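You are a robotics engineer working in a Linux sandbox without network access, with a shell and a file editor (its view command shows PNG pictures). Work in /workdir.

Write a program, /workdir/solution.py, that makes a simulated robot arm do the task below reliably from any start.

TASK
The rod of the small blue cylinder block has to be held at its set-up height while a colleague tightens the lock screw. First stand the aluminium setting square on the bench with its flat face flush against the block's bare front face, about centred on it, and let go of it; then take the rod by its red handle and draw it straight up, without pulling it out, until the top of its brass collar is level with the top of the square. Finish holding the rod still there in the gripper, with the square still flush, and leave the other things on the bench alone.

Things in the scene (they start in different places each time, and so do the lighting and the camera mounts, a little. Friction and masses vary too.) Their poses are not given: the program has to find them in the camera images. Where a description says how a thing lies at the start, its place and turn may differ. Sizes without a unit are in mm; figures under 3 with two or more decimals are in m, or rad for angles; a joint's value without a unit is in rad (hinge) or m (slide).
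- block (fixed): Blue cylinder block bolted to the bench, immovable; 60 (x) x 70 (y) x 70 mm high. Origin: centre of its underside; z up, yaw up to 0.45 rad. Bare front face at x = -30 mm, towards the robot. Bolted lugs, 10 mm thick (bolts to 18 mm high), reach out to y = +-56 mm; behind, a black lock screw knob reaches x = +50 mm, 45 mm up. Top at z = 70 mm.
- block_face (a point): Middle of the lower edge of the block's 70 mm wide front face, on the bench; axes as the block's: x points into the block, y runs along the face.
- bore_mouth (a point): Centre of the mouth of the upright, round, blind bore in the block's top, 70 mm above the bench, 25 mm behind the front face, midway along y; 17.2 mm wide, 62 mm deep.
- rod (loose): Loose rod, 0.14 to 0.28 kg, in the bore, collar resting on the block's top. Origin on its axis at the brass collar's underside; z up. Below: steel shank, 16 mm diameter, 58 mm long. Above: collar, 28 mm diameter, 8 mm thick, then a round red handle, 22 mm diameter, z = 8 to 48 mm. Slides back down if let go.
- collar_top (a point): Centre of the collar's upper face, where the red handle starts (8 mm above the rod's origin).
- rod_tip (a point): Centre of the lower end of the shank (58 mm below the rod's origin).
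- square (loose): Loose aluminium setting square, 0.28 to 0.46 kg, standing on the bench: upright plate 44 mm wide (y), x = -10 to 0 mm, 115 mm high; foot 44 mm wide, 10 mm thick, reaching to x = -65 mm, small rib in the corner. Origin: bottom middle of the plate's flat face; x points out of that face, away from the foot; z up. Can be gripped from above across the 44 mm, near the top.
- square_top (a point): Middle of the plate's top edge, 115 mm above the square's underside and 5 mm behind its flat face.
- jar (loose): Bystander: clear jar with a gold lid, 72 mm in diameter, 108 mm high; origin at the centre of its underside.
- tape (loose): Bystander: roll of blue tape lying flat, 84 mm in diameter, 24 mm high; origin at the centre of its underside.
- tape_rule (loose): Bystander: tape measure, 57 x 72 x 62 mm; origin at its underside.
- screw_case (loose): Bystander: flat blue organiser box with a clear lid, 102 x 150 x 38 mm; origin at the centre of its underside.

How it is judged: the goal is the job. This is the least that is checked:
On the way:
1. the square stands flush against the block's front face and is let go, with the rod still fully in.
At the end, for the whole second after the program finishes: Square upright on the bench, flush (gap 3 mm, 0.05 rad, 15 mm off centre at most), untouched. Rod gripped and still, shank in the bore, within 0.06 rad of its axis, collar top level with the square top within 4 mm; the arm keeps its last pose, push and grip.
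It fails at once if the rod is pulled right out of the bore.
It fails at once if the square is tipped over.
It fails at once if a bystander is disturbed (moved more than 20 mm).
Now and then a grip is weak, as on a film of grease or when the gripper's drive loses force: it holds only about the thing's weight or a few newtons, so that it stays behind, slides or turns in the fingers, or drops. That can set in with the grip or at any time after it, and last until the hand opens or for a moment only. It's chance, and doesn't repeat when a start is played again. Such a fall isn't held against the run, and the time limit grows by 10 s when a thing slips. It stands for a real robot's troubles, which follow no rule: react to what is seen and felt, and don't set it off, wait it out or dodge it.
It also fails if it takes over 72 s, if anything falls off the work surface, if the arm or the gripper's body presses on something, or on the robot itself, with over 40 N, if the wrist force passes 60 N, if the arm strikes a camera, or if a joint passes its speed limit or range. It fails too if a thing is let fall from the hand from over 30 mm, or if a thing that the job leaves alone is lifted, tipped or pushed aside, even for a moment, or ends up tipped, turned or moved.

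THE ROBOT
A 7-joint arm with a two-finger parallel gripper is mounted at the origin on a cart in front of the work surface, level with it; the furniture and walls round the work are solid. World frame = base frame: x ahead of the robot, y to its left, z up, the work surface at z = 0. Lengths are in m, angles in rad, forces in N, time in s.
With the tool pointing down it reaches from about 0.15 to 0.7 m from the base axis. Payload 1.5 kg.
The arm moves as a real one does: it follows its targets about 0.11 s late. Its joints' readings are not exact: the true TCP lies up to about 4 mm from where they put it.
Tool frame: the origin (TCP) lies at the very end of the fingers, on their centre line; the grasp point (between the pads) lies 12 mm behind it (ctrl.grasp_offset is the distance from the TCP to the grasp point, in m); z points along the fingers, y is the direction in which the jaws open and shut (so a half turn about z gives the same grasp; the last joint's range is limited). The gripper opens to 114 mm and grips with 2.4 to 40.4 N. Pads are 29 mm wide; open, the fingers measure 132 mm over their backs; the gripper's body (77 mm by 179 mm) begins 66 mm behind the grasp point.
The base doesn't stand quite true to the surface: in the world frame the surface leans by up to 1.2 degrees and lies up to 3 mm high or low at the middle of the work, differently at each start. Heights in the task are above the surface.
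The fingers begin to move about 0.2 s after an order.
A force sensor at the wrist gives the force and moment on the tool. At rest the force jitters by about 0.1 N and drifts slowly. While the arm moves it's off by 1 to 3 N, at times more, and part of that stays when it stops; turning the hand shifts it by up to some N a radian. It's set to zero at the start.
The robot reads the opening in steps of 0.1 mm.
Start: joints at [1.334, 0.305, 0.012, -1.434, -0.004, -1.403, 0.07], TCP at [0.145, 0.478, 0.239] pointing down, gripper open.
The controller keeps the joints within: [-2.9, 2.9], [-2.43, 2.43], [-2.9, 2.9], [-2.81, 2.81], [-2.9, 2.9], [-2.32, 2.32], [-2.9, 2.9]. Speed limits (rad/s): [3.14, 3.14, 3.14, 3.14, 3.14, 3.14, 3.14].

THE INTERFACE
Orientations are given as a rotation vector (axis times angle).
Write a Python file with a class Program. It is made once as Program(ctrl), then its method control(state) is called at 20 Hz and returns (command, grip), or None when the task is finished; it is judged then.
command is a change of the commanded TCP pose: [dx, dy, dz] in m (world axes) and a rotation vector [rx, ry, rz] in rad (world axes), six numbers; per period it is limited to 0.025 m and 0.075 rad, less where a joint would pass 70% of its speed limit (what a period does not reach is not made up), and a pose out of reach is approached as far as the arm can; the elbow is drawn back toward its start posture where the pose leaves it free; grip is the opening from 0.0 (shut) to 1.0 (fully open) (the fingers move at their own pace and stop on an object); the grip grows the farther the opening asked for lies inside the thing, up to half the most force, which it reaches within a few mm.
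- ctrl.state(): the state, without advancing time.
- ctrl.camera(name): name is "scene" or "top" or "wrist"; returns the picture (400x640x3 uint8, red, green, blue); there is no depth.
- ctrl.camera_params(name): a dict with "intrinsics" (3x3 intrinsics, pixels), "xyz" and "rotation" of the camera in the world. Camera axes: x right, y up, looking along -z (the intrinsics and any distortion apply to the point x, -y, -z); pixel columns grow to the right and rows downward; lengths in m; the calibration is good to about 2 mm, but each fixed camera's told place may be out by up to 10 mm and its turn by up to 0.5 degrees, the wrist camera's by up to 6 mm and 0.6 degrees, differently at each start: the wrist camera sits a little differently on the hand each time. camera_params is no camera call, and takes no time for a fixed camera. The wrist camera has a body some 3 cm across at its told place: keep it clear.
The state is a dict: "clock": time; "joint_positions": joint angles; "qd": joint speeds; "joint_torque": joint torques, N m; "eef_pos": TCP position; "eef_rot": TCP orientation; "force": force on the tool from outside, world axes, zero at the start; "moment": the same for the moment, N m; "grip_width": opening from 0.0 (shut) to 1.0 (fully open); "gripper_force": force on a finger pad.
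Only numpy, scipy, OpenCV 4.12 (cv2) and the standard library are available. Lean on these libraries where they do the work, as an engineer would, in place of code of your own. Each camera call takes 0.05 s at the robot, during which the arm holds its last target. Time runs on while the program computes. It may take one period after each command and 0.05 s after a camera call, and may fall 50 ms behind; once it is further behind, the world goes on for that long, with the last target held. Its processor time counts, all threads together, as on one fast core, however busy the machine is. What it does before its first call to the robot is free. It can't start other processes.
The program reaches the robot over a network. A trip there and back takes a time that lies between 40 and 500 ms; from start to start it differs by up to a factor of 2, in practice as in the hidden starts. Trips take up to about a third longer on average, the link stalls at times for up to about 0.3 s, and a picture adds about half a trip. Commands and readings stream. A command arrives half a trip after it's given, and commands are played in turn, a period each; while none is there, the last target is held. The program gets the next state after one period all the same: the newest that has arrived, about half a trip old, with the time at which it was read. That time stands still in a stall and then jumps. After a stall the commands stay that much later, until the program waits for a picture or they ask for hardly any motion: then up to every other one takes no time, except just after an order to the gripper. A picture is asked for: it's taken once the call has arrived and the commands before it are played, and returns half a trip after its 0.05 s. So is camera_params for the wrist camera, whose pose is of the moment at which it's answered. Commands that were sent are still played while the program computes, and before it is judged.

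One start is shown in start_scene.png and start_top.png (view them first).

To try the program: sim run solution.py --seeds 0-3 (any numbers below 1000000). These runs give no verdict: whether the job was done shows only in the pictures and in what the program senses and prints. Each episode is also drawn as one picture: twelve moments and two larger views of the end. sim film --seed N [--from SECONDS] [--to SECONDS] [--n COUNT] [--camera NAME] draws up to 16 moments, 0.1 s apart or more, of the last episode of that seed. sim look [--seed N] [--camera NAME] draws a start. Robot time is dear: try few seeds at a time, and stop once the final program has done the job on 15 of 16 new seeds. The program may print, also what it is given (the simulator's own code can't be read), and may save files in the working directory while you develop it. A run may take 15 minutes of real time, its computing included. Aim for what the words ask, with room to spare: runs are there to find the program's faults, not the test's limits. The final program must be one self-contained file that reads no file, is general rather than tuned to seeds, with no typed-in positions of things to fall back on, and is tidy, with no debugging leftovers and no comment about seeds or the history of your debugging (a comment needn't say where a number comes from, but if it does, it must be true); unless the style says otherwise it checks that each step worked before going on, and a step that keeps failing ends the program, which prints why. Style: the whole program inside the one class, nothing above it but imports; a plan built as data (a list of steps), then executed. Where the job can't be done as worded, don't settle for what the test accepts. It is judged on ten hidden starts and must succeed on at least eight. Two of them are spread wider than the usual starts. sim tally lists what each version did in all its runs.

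View /workdir/start_scene.png

View /workdir/start_top.png

```bash
cd /workdir; ls -la; sim --help; sim run --help; sim look --help; sim film --help; nproc; python3 -V
```

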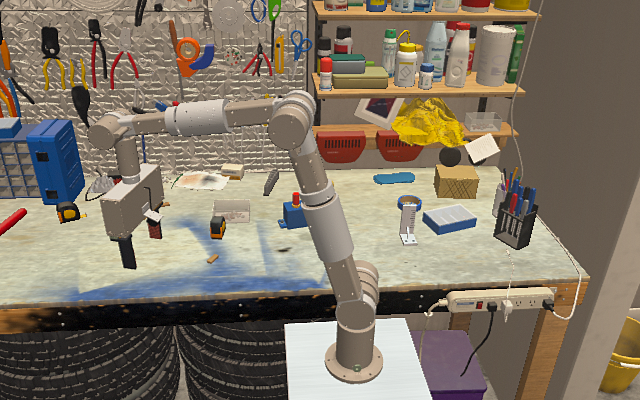

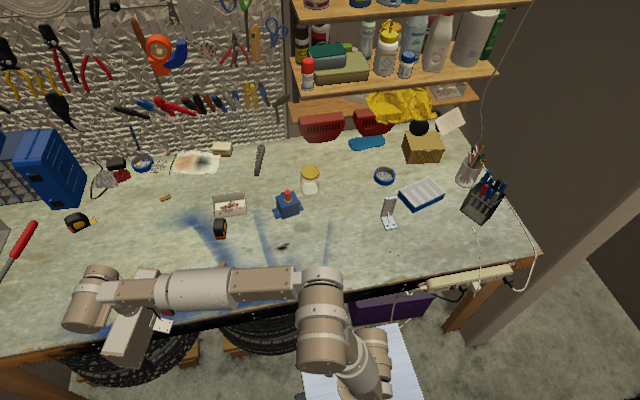

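```text
total 860
drwxr-xr-x  3 agent agent   4096 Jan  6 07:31 .
drwxr-xr-x 23 root  root    4096 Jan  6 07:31 ..
drwxr-xr-x  2 agent agent   4096 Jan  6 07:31 pics
-rw-r--r--  1 agent agent 457933 Jan  1  1970 start_scene.png
-rw-r--r--  1 agent agent 408447 Jan  1  1970 start_top.png
usage: sim [-h] {run,look,film,tally} ...

positional arguments:
  {run,look,film,tally}

options:
  -h, --help            show this help message and exit
usage: sim run [-h] [--seeds SEEDS] [--film] program

positional arguments:
  program

options:
  -h, --help     show this help message and exit
  --seeds SEEDS
  --film
usage: sim look [-h] [--seed SEED] [--camera CAMERA]

options:
  -h, --help       show this help message and exit
  --seed SEED
  --camera CAMERA
usage: sim film [-h] [--seed SEED] [--from START] [--to STOP] [--n N]
                [--camera CAMERA]

options:
  -h, --help       show this help message and exit
  --seed SEED
  --from START
  --to STOP
  --n N
  --camera CAMERA
4
Python 3.13.15
```

```bash
cd /workdir; for s in 0 1 2 3 4 5; do sim look --seed $s --camera top; done; sim look --seed 0 --camera wrist; sim look --seed 0; ls pics; sim tally; python3 -c "import matplotlib, PIL"
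```

```text
picture: /workdir/pics/look_1.png
picture: /workdir/pics/look_2.png
picture: /workdir/pics/look_3.png
picture: /workdir/pics/look_4.png
picture: /workdir/pics/look_5.png
picture: /workdir/pics/look_6.png
picture: /workdir/pics/look_7.png
picture: /workdir/pics/look_8.png
look_1.png
look_2.png
look_3.png
look_4.png
look_5.png
look_6.png
look_7.png
look_8.png
no runs yet
Traceback (most recent call last):
  File "<string>", line 1, in <module>
    import matplotlib, PIL
ModuleNotFoundError: No module named 'matplotlib'
```

```bash
cd /workdir; python3 -c "
import cv2,numpy as np
I=[cv2.imread(f'pics/look_{i}.png') for i in range(1,9)]
print([i.shape for i in I])
I=[cv2.resize(i,(640,400)) for i in I]
cv2.imwrite('m.png',np.vstack([np.hstack(I[i:i+2]) for i in range(0,8,2)]))"
```

View /workdir/m.png

```text
[(400, 640, 3), (400, 640, 3), (400, 640, 3), (400, 640, 3), (400, 640, 3), (400, 640, 3), (400, 640, 3), (400, 640, 3)]
```

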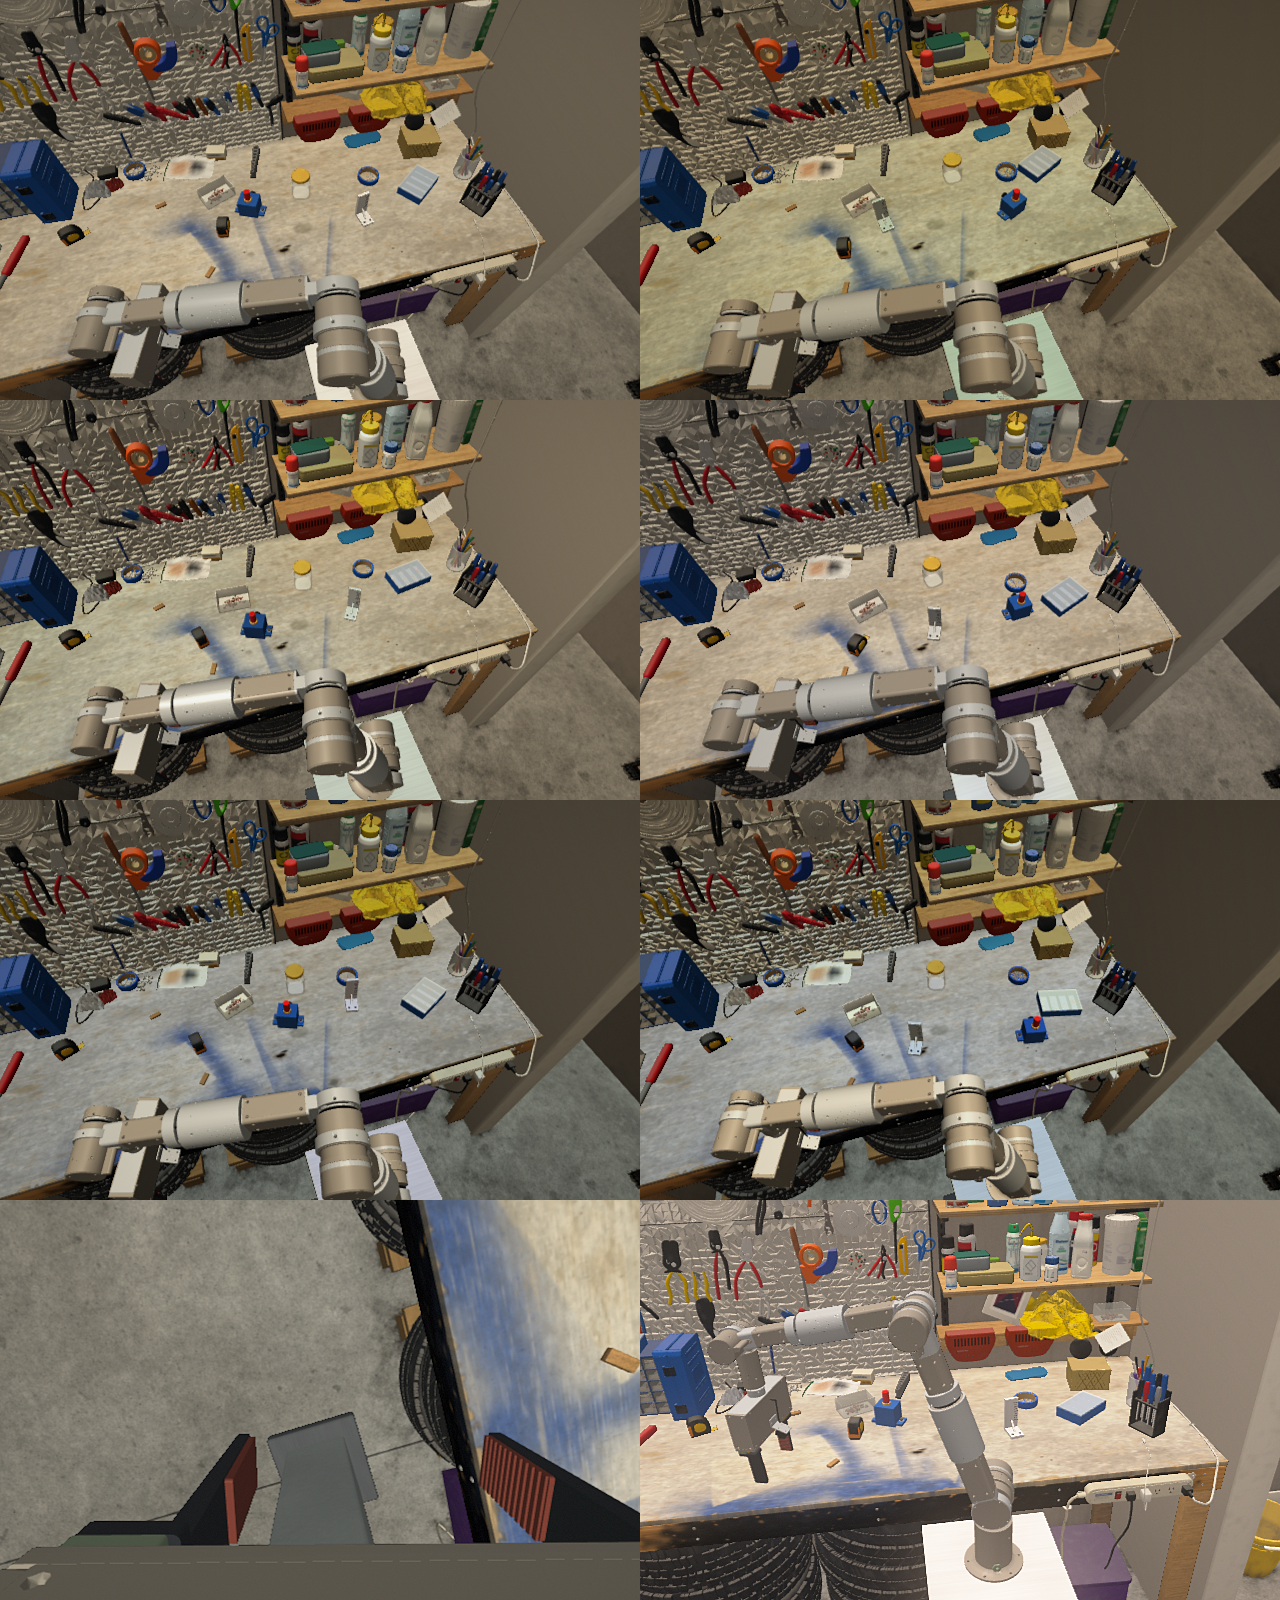

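```bash
cd /workdir; mkdir -p d; cat > p0.py <<'E'
import numpy as np, cv2, pickle
from scipy.spatial.transform import Rotation as R
np.set_printoptions(precision=4,suppress=True)
class Program:
    def __init__(s,c):
        s.c=c
        st=c.state(); print(st, c.grasp_offset, [a for a in dir(c) if a[0]!='_'])
        for n in ('scene','top','wrist'):
            p=c.camera_params(n); print(n,p, c.state()['clock'])
            im=c.camera(n); print(c.state()['clock'])
        Rt=R.from_rotvec(st['eef_rot']).as_matrix(); print(Rt)
        r=np.array(p['rotation']); Rc=R.from_rotvec(r).as_matrix() if r.size==3 else r
        print(Rt.T@Rc, Rt.T@(np.array(p['xyz'])-st['eef_pos']))
    def control(s,st): return None
E
sim run p0.py --seeds 0
```

```text
seed 0: ran (2.48 s)
  peaks (forces smoothed over 0.04 s; joint_speed as a share of its limit): {'wrist_N': 0.07, 'joint_speed': 0.0}
  printed:
    {'clock': 0.0, 'joint_positions': array([ 1.3356,  0.3049,  0.0145, -1.4388, -0.0002, -1.4029,  0.0696]), 'qd': array([-0.0022, -0.0011, -0.0016,  0.0005,  0.0038,  0.002 ,  0.0019]), 'joint_torque': array([ -0.0169, -20.0897,  -0.6473,   8.2889,  -0.4397,  -0.3069,
             0.0036]), 'eef_pos': array([0.1418, 0.4775, 0.2365]), 'eef_rot': array([ 2.5199,  1.8758, -0.0102]), 'force': array([0., 0., 0.]), 'moment': array([-0.002 , -0.0013, -0.003 ]), 'gripper_force': 0.0, 'grip_width': 1.000061274509804} 0.0115 ['IKError', 'camera', 'camera_params', 'grasp_offset', 'state']
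    scene {'intrinsics': array([[549.3075,   0.    , 324.6585],
           [  0.    , 549.3075, 204.6284],
           [  0.    ,   0.    ,   1.    ]]), 'xyz': array([-0.9306,  0.1561,  0.9656]), 'rotation': array([ 0.8035, -0.8627, -1.5565])} 0.0
    0.2167
    top {'intrinsics': array([[372.6874,   0.    , 311.7112],
           [  0.    , 372.6874, 196.7772],
           [  0.    ,   0.    ,   1.    ]]), 'xyz': array([-0.1752,  0.2172,  1.1298]), 'rotation': array([ 0.4728, -0.6066, -1.7607])} 0.2167
    0.5583
    wrist {'intrinsics': array([[342.6042,   0.    , 318.085 ],
           [  0.    , 342.6042, 202.1895],
           [  0.    ,   0.    ,   1.    ]]), 'xyz': array([0.1391, 0.5478, 0.4008]), 'rotation': array([-0.2406,  0.0383, -0.2893])} 0.775
    1.0833
    [[ 0.2869  0.958  -0.0051]
     [ 0.958  -0.2869 -0.004 ]
     [-0.0053 -0.0038 -1.    ]]
    [[-0.0001  0.9719  0.2353]
     [ 1.      0.0003 -0.0007]
     [-0.0007  0.2353 -0.9719]] [ 0.0657 -0.0233 -0.1646]
1 run
```

```bash
cd /workdir; cat > t.py <<'E'
import cv2,numpy as np
from scipy.spatial.transform import Rotation as R
K=np.array([[372.6874,0,311.7112],[0,372.6874,196.7772],[0,0,1]]);c=np.array([-0.1752,0.2172,1.1298]);Rc=R.from_rotvec([0.4728,-0.6066,-1.7607]).as_matrix()
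def bp(u,v,z):
    d=Rc@(np.linalg.inv(K)@[u,v,1]*[1,-1,-1]);return (c+d*(z-c[2])/d[2]).round(3)
for n,p in dict(b0=(250,193,.118),s0=(364,219,0),b1=(377,192,.118),s1=(245,226,0),b2=(254,214,.118),s2=(353,213,0),b3=(382,195,.118),s3=(294,233,0),b5=(395,219,.118),s5=(276,248,0),jar=(301,176,.108),tape=(368,174,.024),case=(418,182,.038),rule=(223,230,0),edge=(300,290,0),wall=(260,145,0),box=(216,195,0)).items(): print(n,bp(*p))
I=[cv2.resize(cv2.imread(f'pics/look_{i}.png')[140:280,180:460],None,fx=3,fy=3,interpolation=cv2.INTER_CUBIC) for i in range(1,7)]
cv2.imwrite('m.png',np.vstack([np.hstack(I[i:i+2]) for i in range(0,6,2)]))
E
python3 t.py
```

View /workdir/m.png

```text
b0 [0.671 0.217 0.118]
s0 [ 0.536 -0.168  0.   ]
b1 [ 0.557 -0.211  0.118]
s1 [0.622 0.26  0.   ]
b2 [0.578 0.219 0.118]
s2 [ 0.572 -0.138  0.   ]
b3 [ 0.54  -0.223  0.118]
s3 [0.545 0.095 0.   ]
b5 [ 0.434 -0.226  0.118]
s5 [0.501 0.17  0.   ]
jar [0.709 0.024 0.108]
tape [ 0.721 -0.25   0.024]
case [ 0.62  -0.415  0.038]
rule [0.626 0.34  0.   ]
edge [0.328 0.127 0.   ]
wall [1.024 0.132 0.   ]
box [0.796 0.346 0.   ]
```

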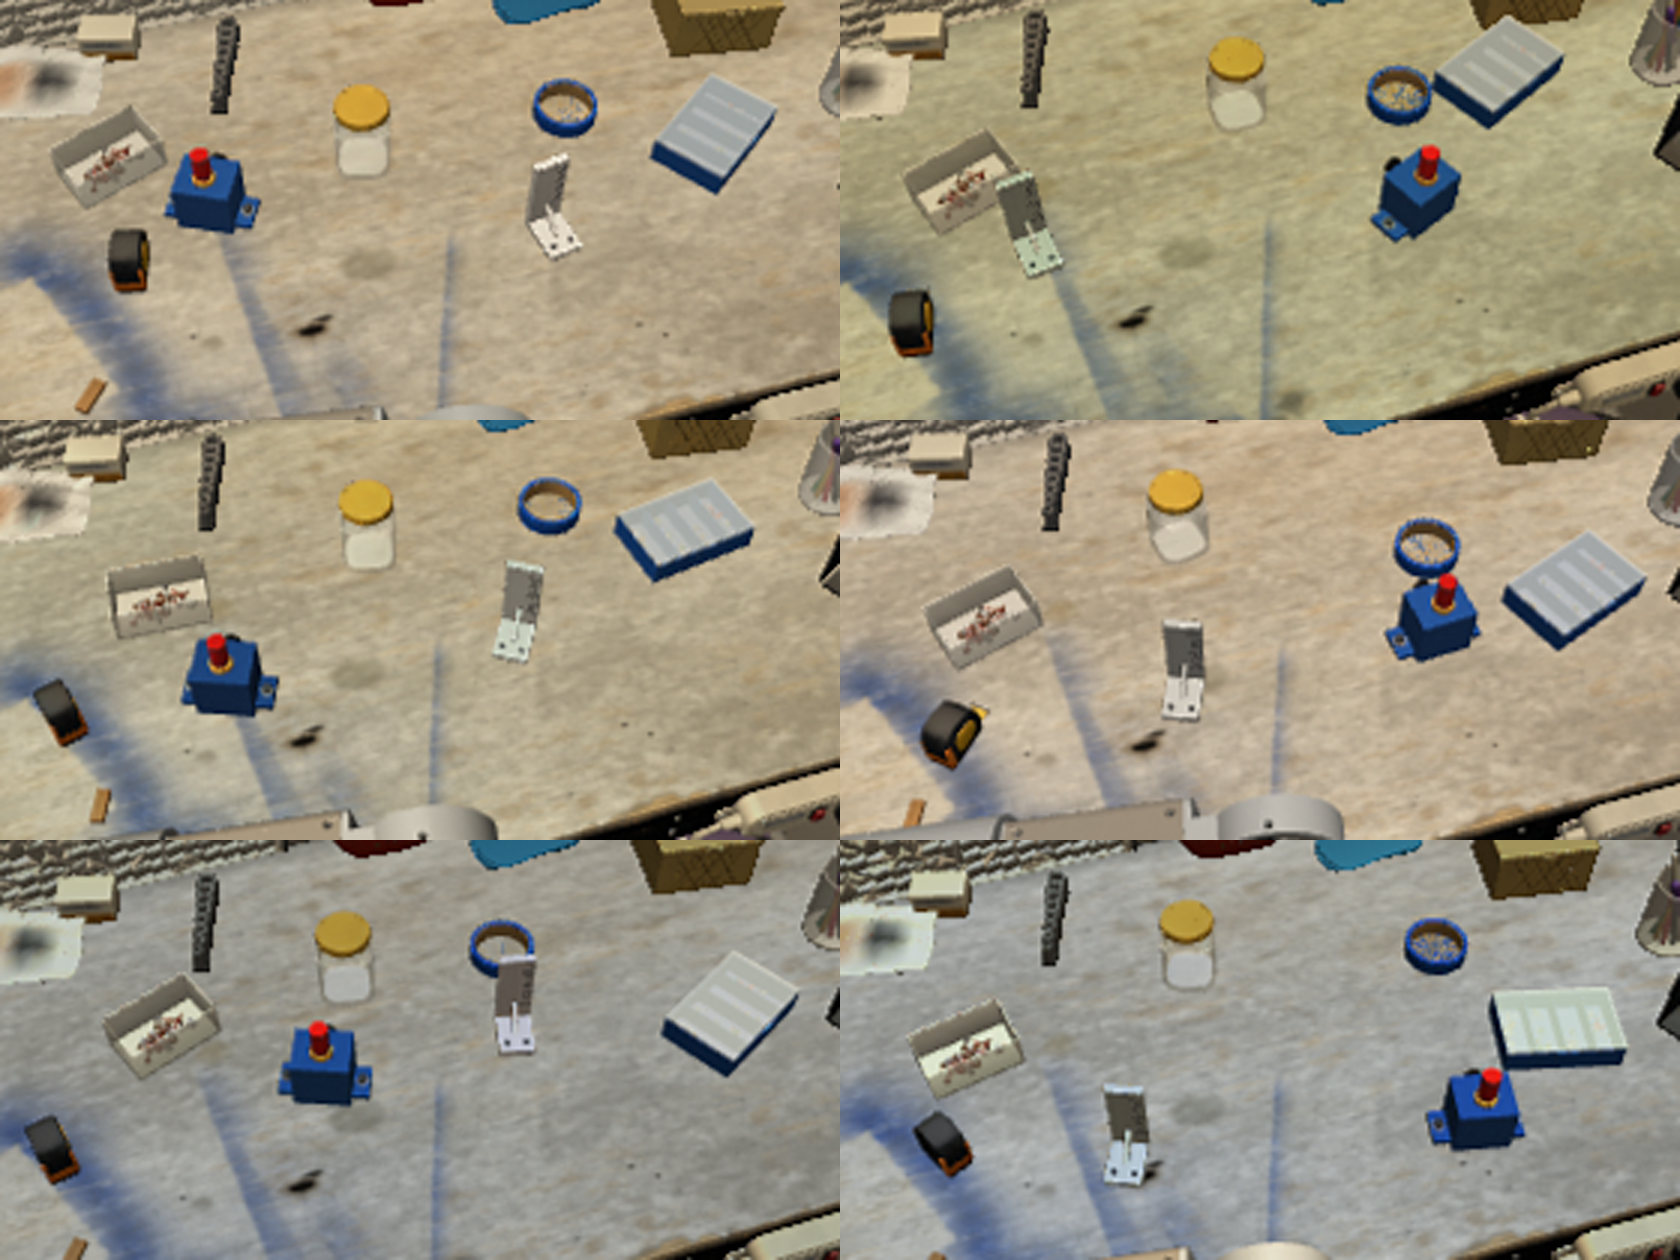

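```bash
cd /workdir; cat > p1.py <<'E'
import numpy as np, cv2, pickle
from scipy.spatial.transform import Rotation as R
np.set_printoptions(precision=4,suppress=True)
class Program:
    def __init__(s,c):
        s.c=c; s.st=c.state(); s.p=s.st['eef_pos'].copy(); s.r=R.from_rotvec(s.st['eef_rot']); s.g=1.
        s.log=[]; s.pics=[]; s.gen=s.run()
    def control(s,st):
        s.st=st; s.log.append((st,s.p.copy(),s.r.as_rotvec(),s.g))
        return next(s.gen,None)
    def move(s,p,yaw,pitch=0,v=.3):
        r=R.from_euler('z',yaw)*R.from_euler('y',-pitch)*R.from_euler('x',np.pi)
        p0,r0=s.p.copy(),s.r; dp=np.array(p)-p0; dr=(r*r0.inv()).as_rotvec()
        n=int(20*1.5*max(np.linalg.norm(dp)/v,np.linalg.norm(dr)/1.0,.2))+1; a=0
        for i in range(1,n+1):
            t=i/n; b=t*t*(3-2*t); yield np.r_[dp,dr]*(b-a),s.g
            a=b; s.p=p0+dp*b; s.r=R.from_rotvec(dr*b)*r0
        for i in range(14): yield np.zeros(6),s.g
        print(round(s.st['clock'],2),p,s.st['eef_pos']-s.p,(R.from_rotvec(s.st['eef_rot'])*s.r.inv()).as_rotvec(),s.st['joint_positions'],s.st['force'])
    def pic(s,n):
        im=s.c.camera(n); s.pics.append((n,im,s.c.camera_params(n),s.c.state()))
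    def run(s):
        s.pic('top');s.pic('scene');s.pic('wrist')
        yield from s.move([.40,.22,.27],0); s.pic('wrist')
        yield from s.move([.58,.21,.20],0); s.pic('wrist')
        yield from s.move([.65,.21,.16],0.2); s.pic('wrist')
        yield from s.move([.5,.2,.18],0.2,.4); s.pic('wrist')
        yield from s.move([.5,0,.30],0); s.pic('wrist')
        yield from s.move([.42,-.17,.18],0,.4); s.pic('wrist')
        yield from s.move([.5,-.17,.18],0); s.pic('wrist')
        yield from s.move([.57,-.17,.15],0); s.pic('wrist')
        s.g=.6
        yield from s.move([.57,-.17,.15],0); s.pic('wrist')
        s.g=.2
        yield from s.move([.57,-.17,.15],0); s.pic('wrist')
        pickle.dump((s.log,s.pics),open('d/p1.pk','wb'))
E
sim run p1.py --seeds 0; python3 -c "
import cv2,numpy as np,pickle
L,P=pickle.load(open('d/p1.pk','rb'))
I=[p[1][...,::-1] for p in P[3:]]
cv2.imwrite('m.png',np.vstack([np.hstack(I[i:i+2]) for i in range(0,10,2)]))"
```

View /workdir/m.png

```text
seed 0: ran (23.02 s)
  peaks (forces smoothed over 0.04 s; joint_speed as a share of its limit): {'wrist_N': 2.33, 'joint_speed': 0.54}
  printed:
    3.68 [0.4, 0.22, 0.27] [0.0036 0.0029 0.0011] [-0.0054 -0.0043 -0.001 ] [ 0.7844  0.2514 -0.2606 -1.4355  0.0577 -1.462   0.5264] [ 1.2013 -1.3935 -0.0501]
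    5.92 [0.58, 0.21, 0.2] [0.0035 0.0027 0.0015] [-0.004  -0.0055 -0.0005] [ 0.4451  0.6186 -0.0749 -1.0641  0.0379 -1.4567  0.3803] [ 1.4993 -1.3671  0.3803]
    7.58 [0.65, 0.21, 0.16] [0.003  0.0023 0.0029] [-0.0025 -0.0072  0.0002] [ 0.3419  0.7865  0.0558 -0.8588 -0.0446 -1.4914  0.1844] [ 1.5235 -0.9883 -0.0753]
    9.62 [0.5, 0.2, 0.18] [0.0035 0.0005 0.0014] [-0.0019 -0.0035 -0.0064] [ 0.616   0.2061 -0.1192 -1.8194 -0.1459 -0.7382  0.3991] [ 1.3831 -0.9897  0.6962]
    12.02 [0.5, 0, 0.3] [0.0037 0.0022 0.0021] [-0.0036 -0.0061 -0.0005] [ 0.1535  0.3173 -0.1156 -1.2534  0.0321 -1.567   0.0442] [ 1.3308 -1.371  -0.3531]
    14.4 [0.42, -0.17, 0.18] [0.004  0.0025 0.0021] [-0.0018 -0.0052 -0.0002] [-0.1754  0.0501 -0.2458 -1.9603  0.2468 -0.7734 -0.5645] [ 1.1658 -1.4064  0.5748]
    16.2 [0.5, -0.17, 0.18] [0.0034 0.0009 0.0023] [-0.0038 -0.0065 -0.0036] [-0.1962  0.4157 -0.0926 -1.4392  0.037  -1.2811 -0.2877] [ 1.11   -1.174  -0.1399]
    17.87 [0.57, -0.17, 0.15] [0.0036 0.0006 0.002 ] [-0.004  -0.0057 -0.0043] [-0.2207  0.5734 -0.0159 -1.2684  0.0063 -1.2934 -0.2314] [ 1.0616 -1.135  -0.1708]
    19.5 [0.57, -0.17, 0.15] [0.0034 0.0009 0.002 ] [-0.0037 -0.0049 -0.0038] [-0.2349  0.5693  0.0085 -1.273  -0.0074 -1.2937 -0.222 ] [ 1.221  -1.2249 -0.0549]
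    21.12 [0.57, -0.17, 0.15] [0.0035 0.0009 0.002 ] [-0.0038 -0.0054 -0.0038] [-0.2454  0.5666  0.026  -1.2763 -0.0171 -1.2928 -0.2151] [ 1.4456 -1.0882 -0.1502]
seed 0 drawn, picture: /workdir/pics/film_2_0.png
1 run
```

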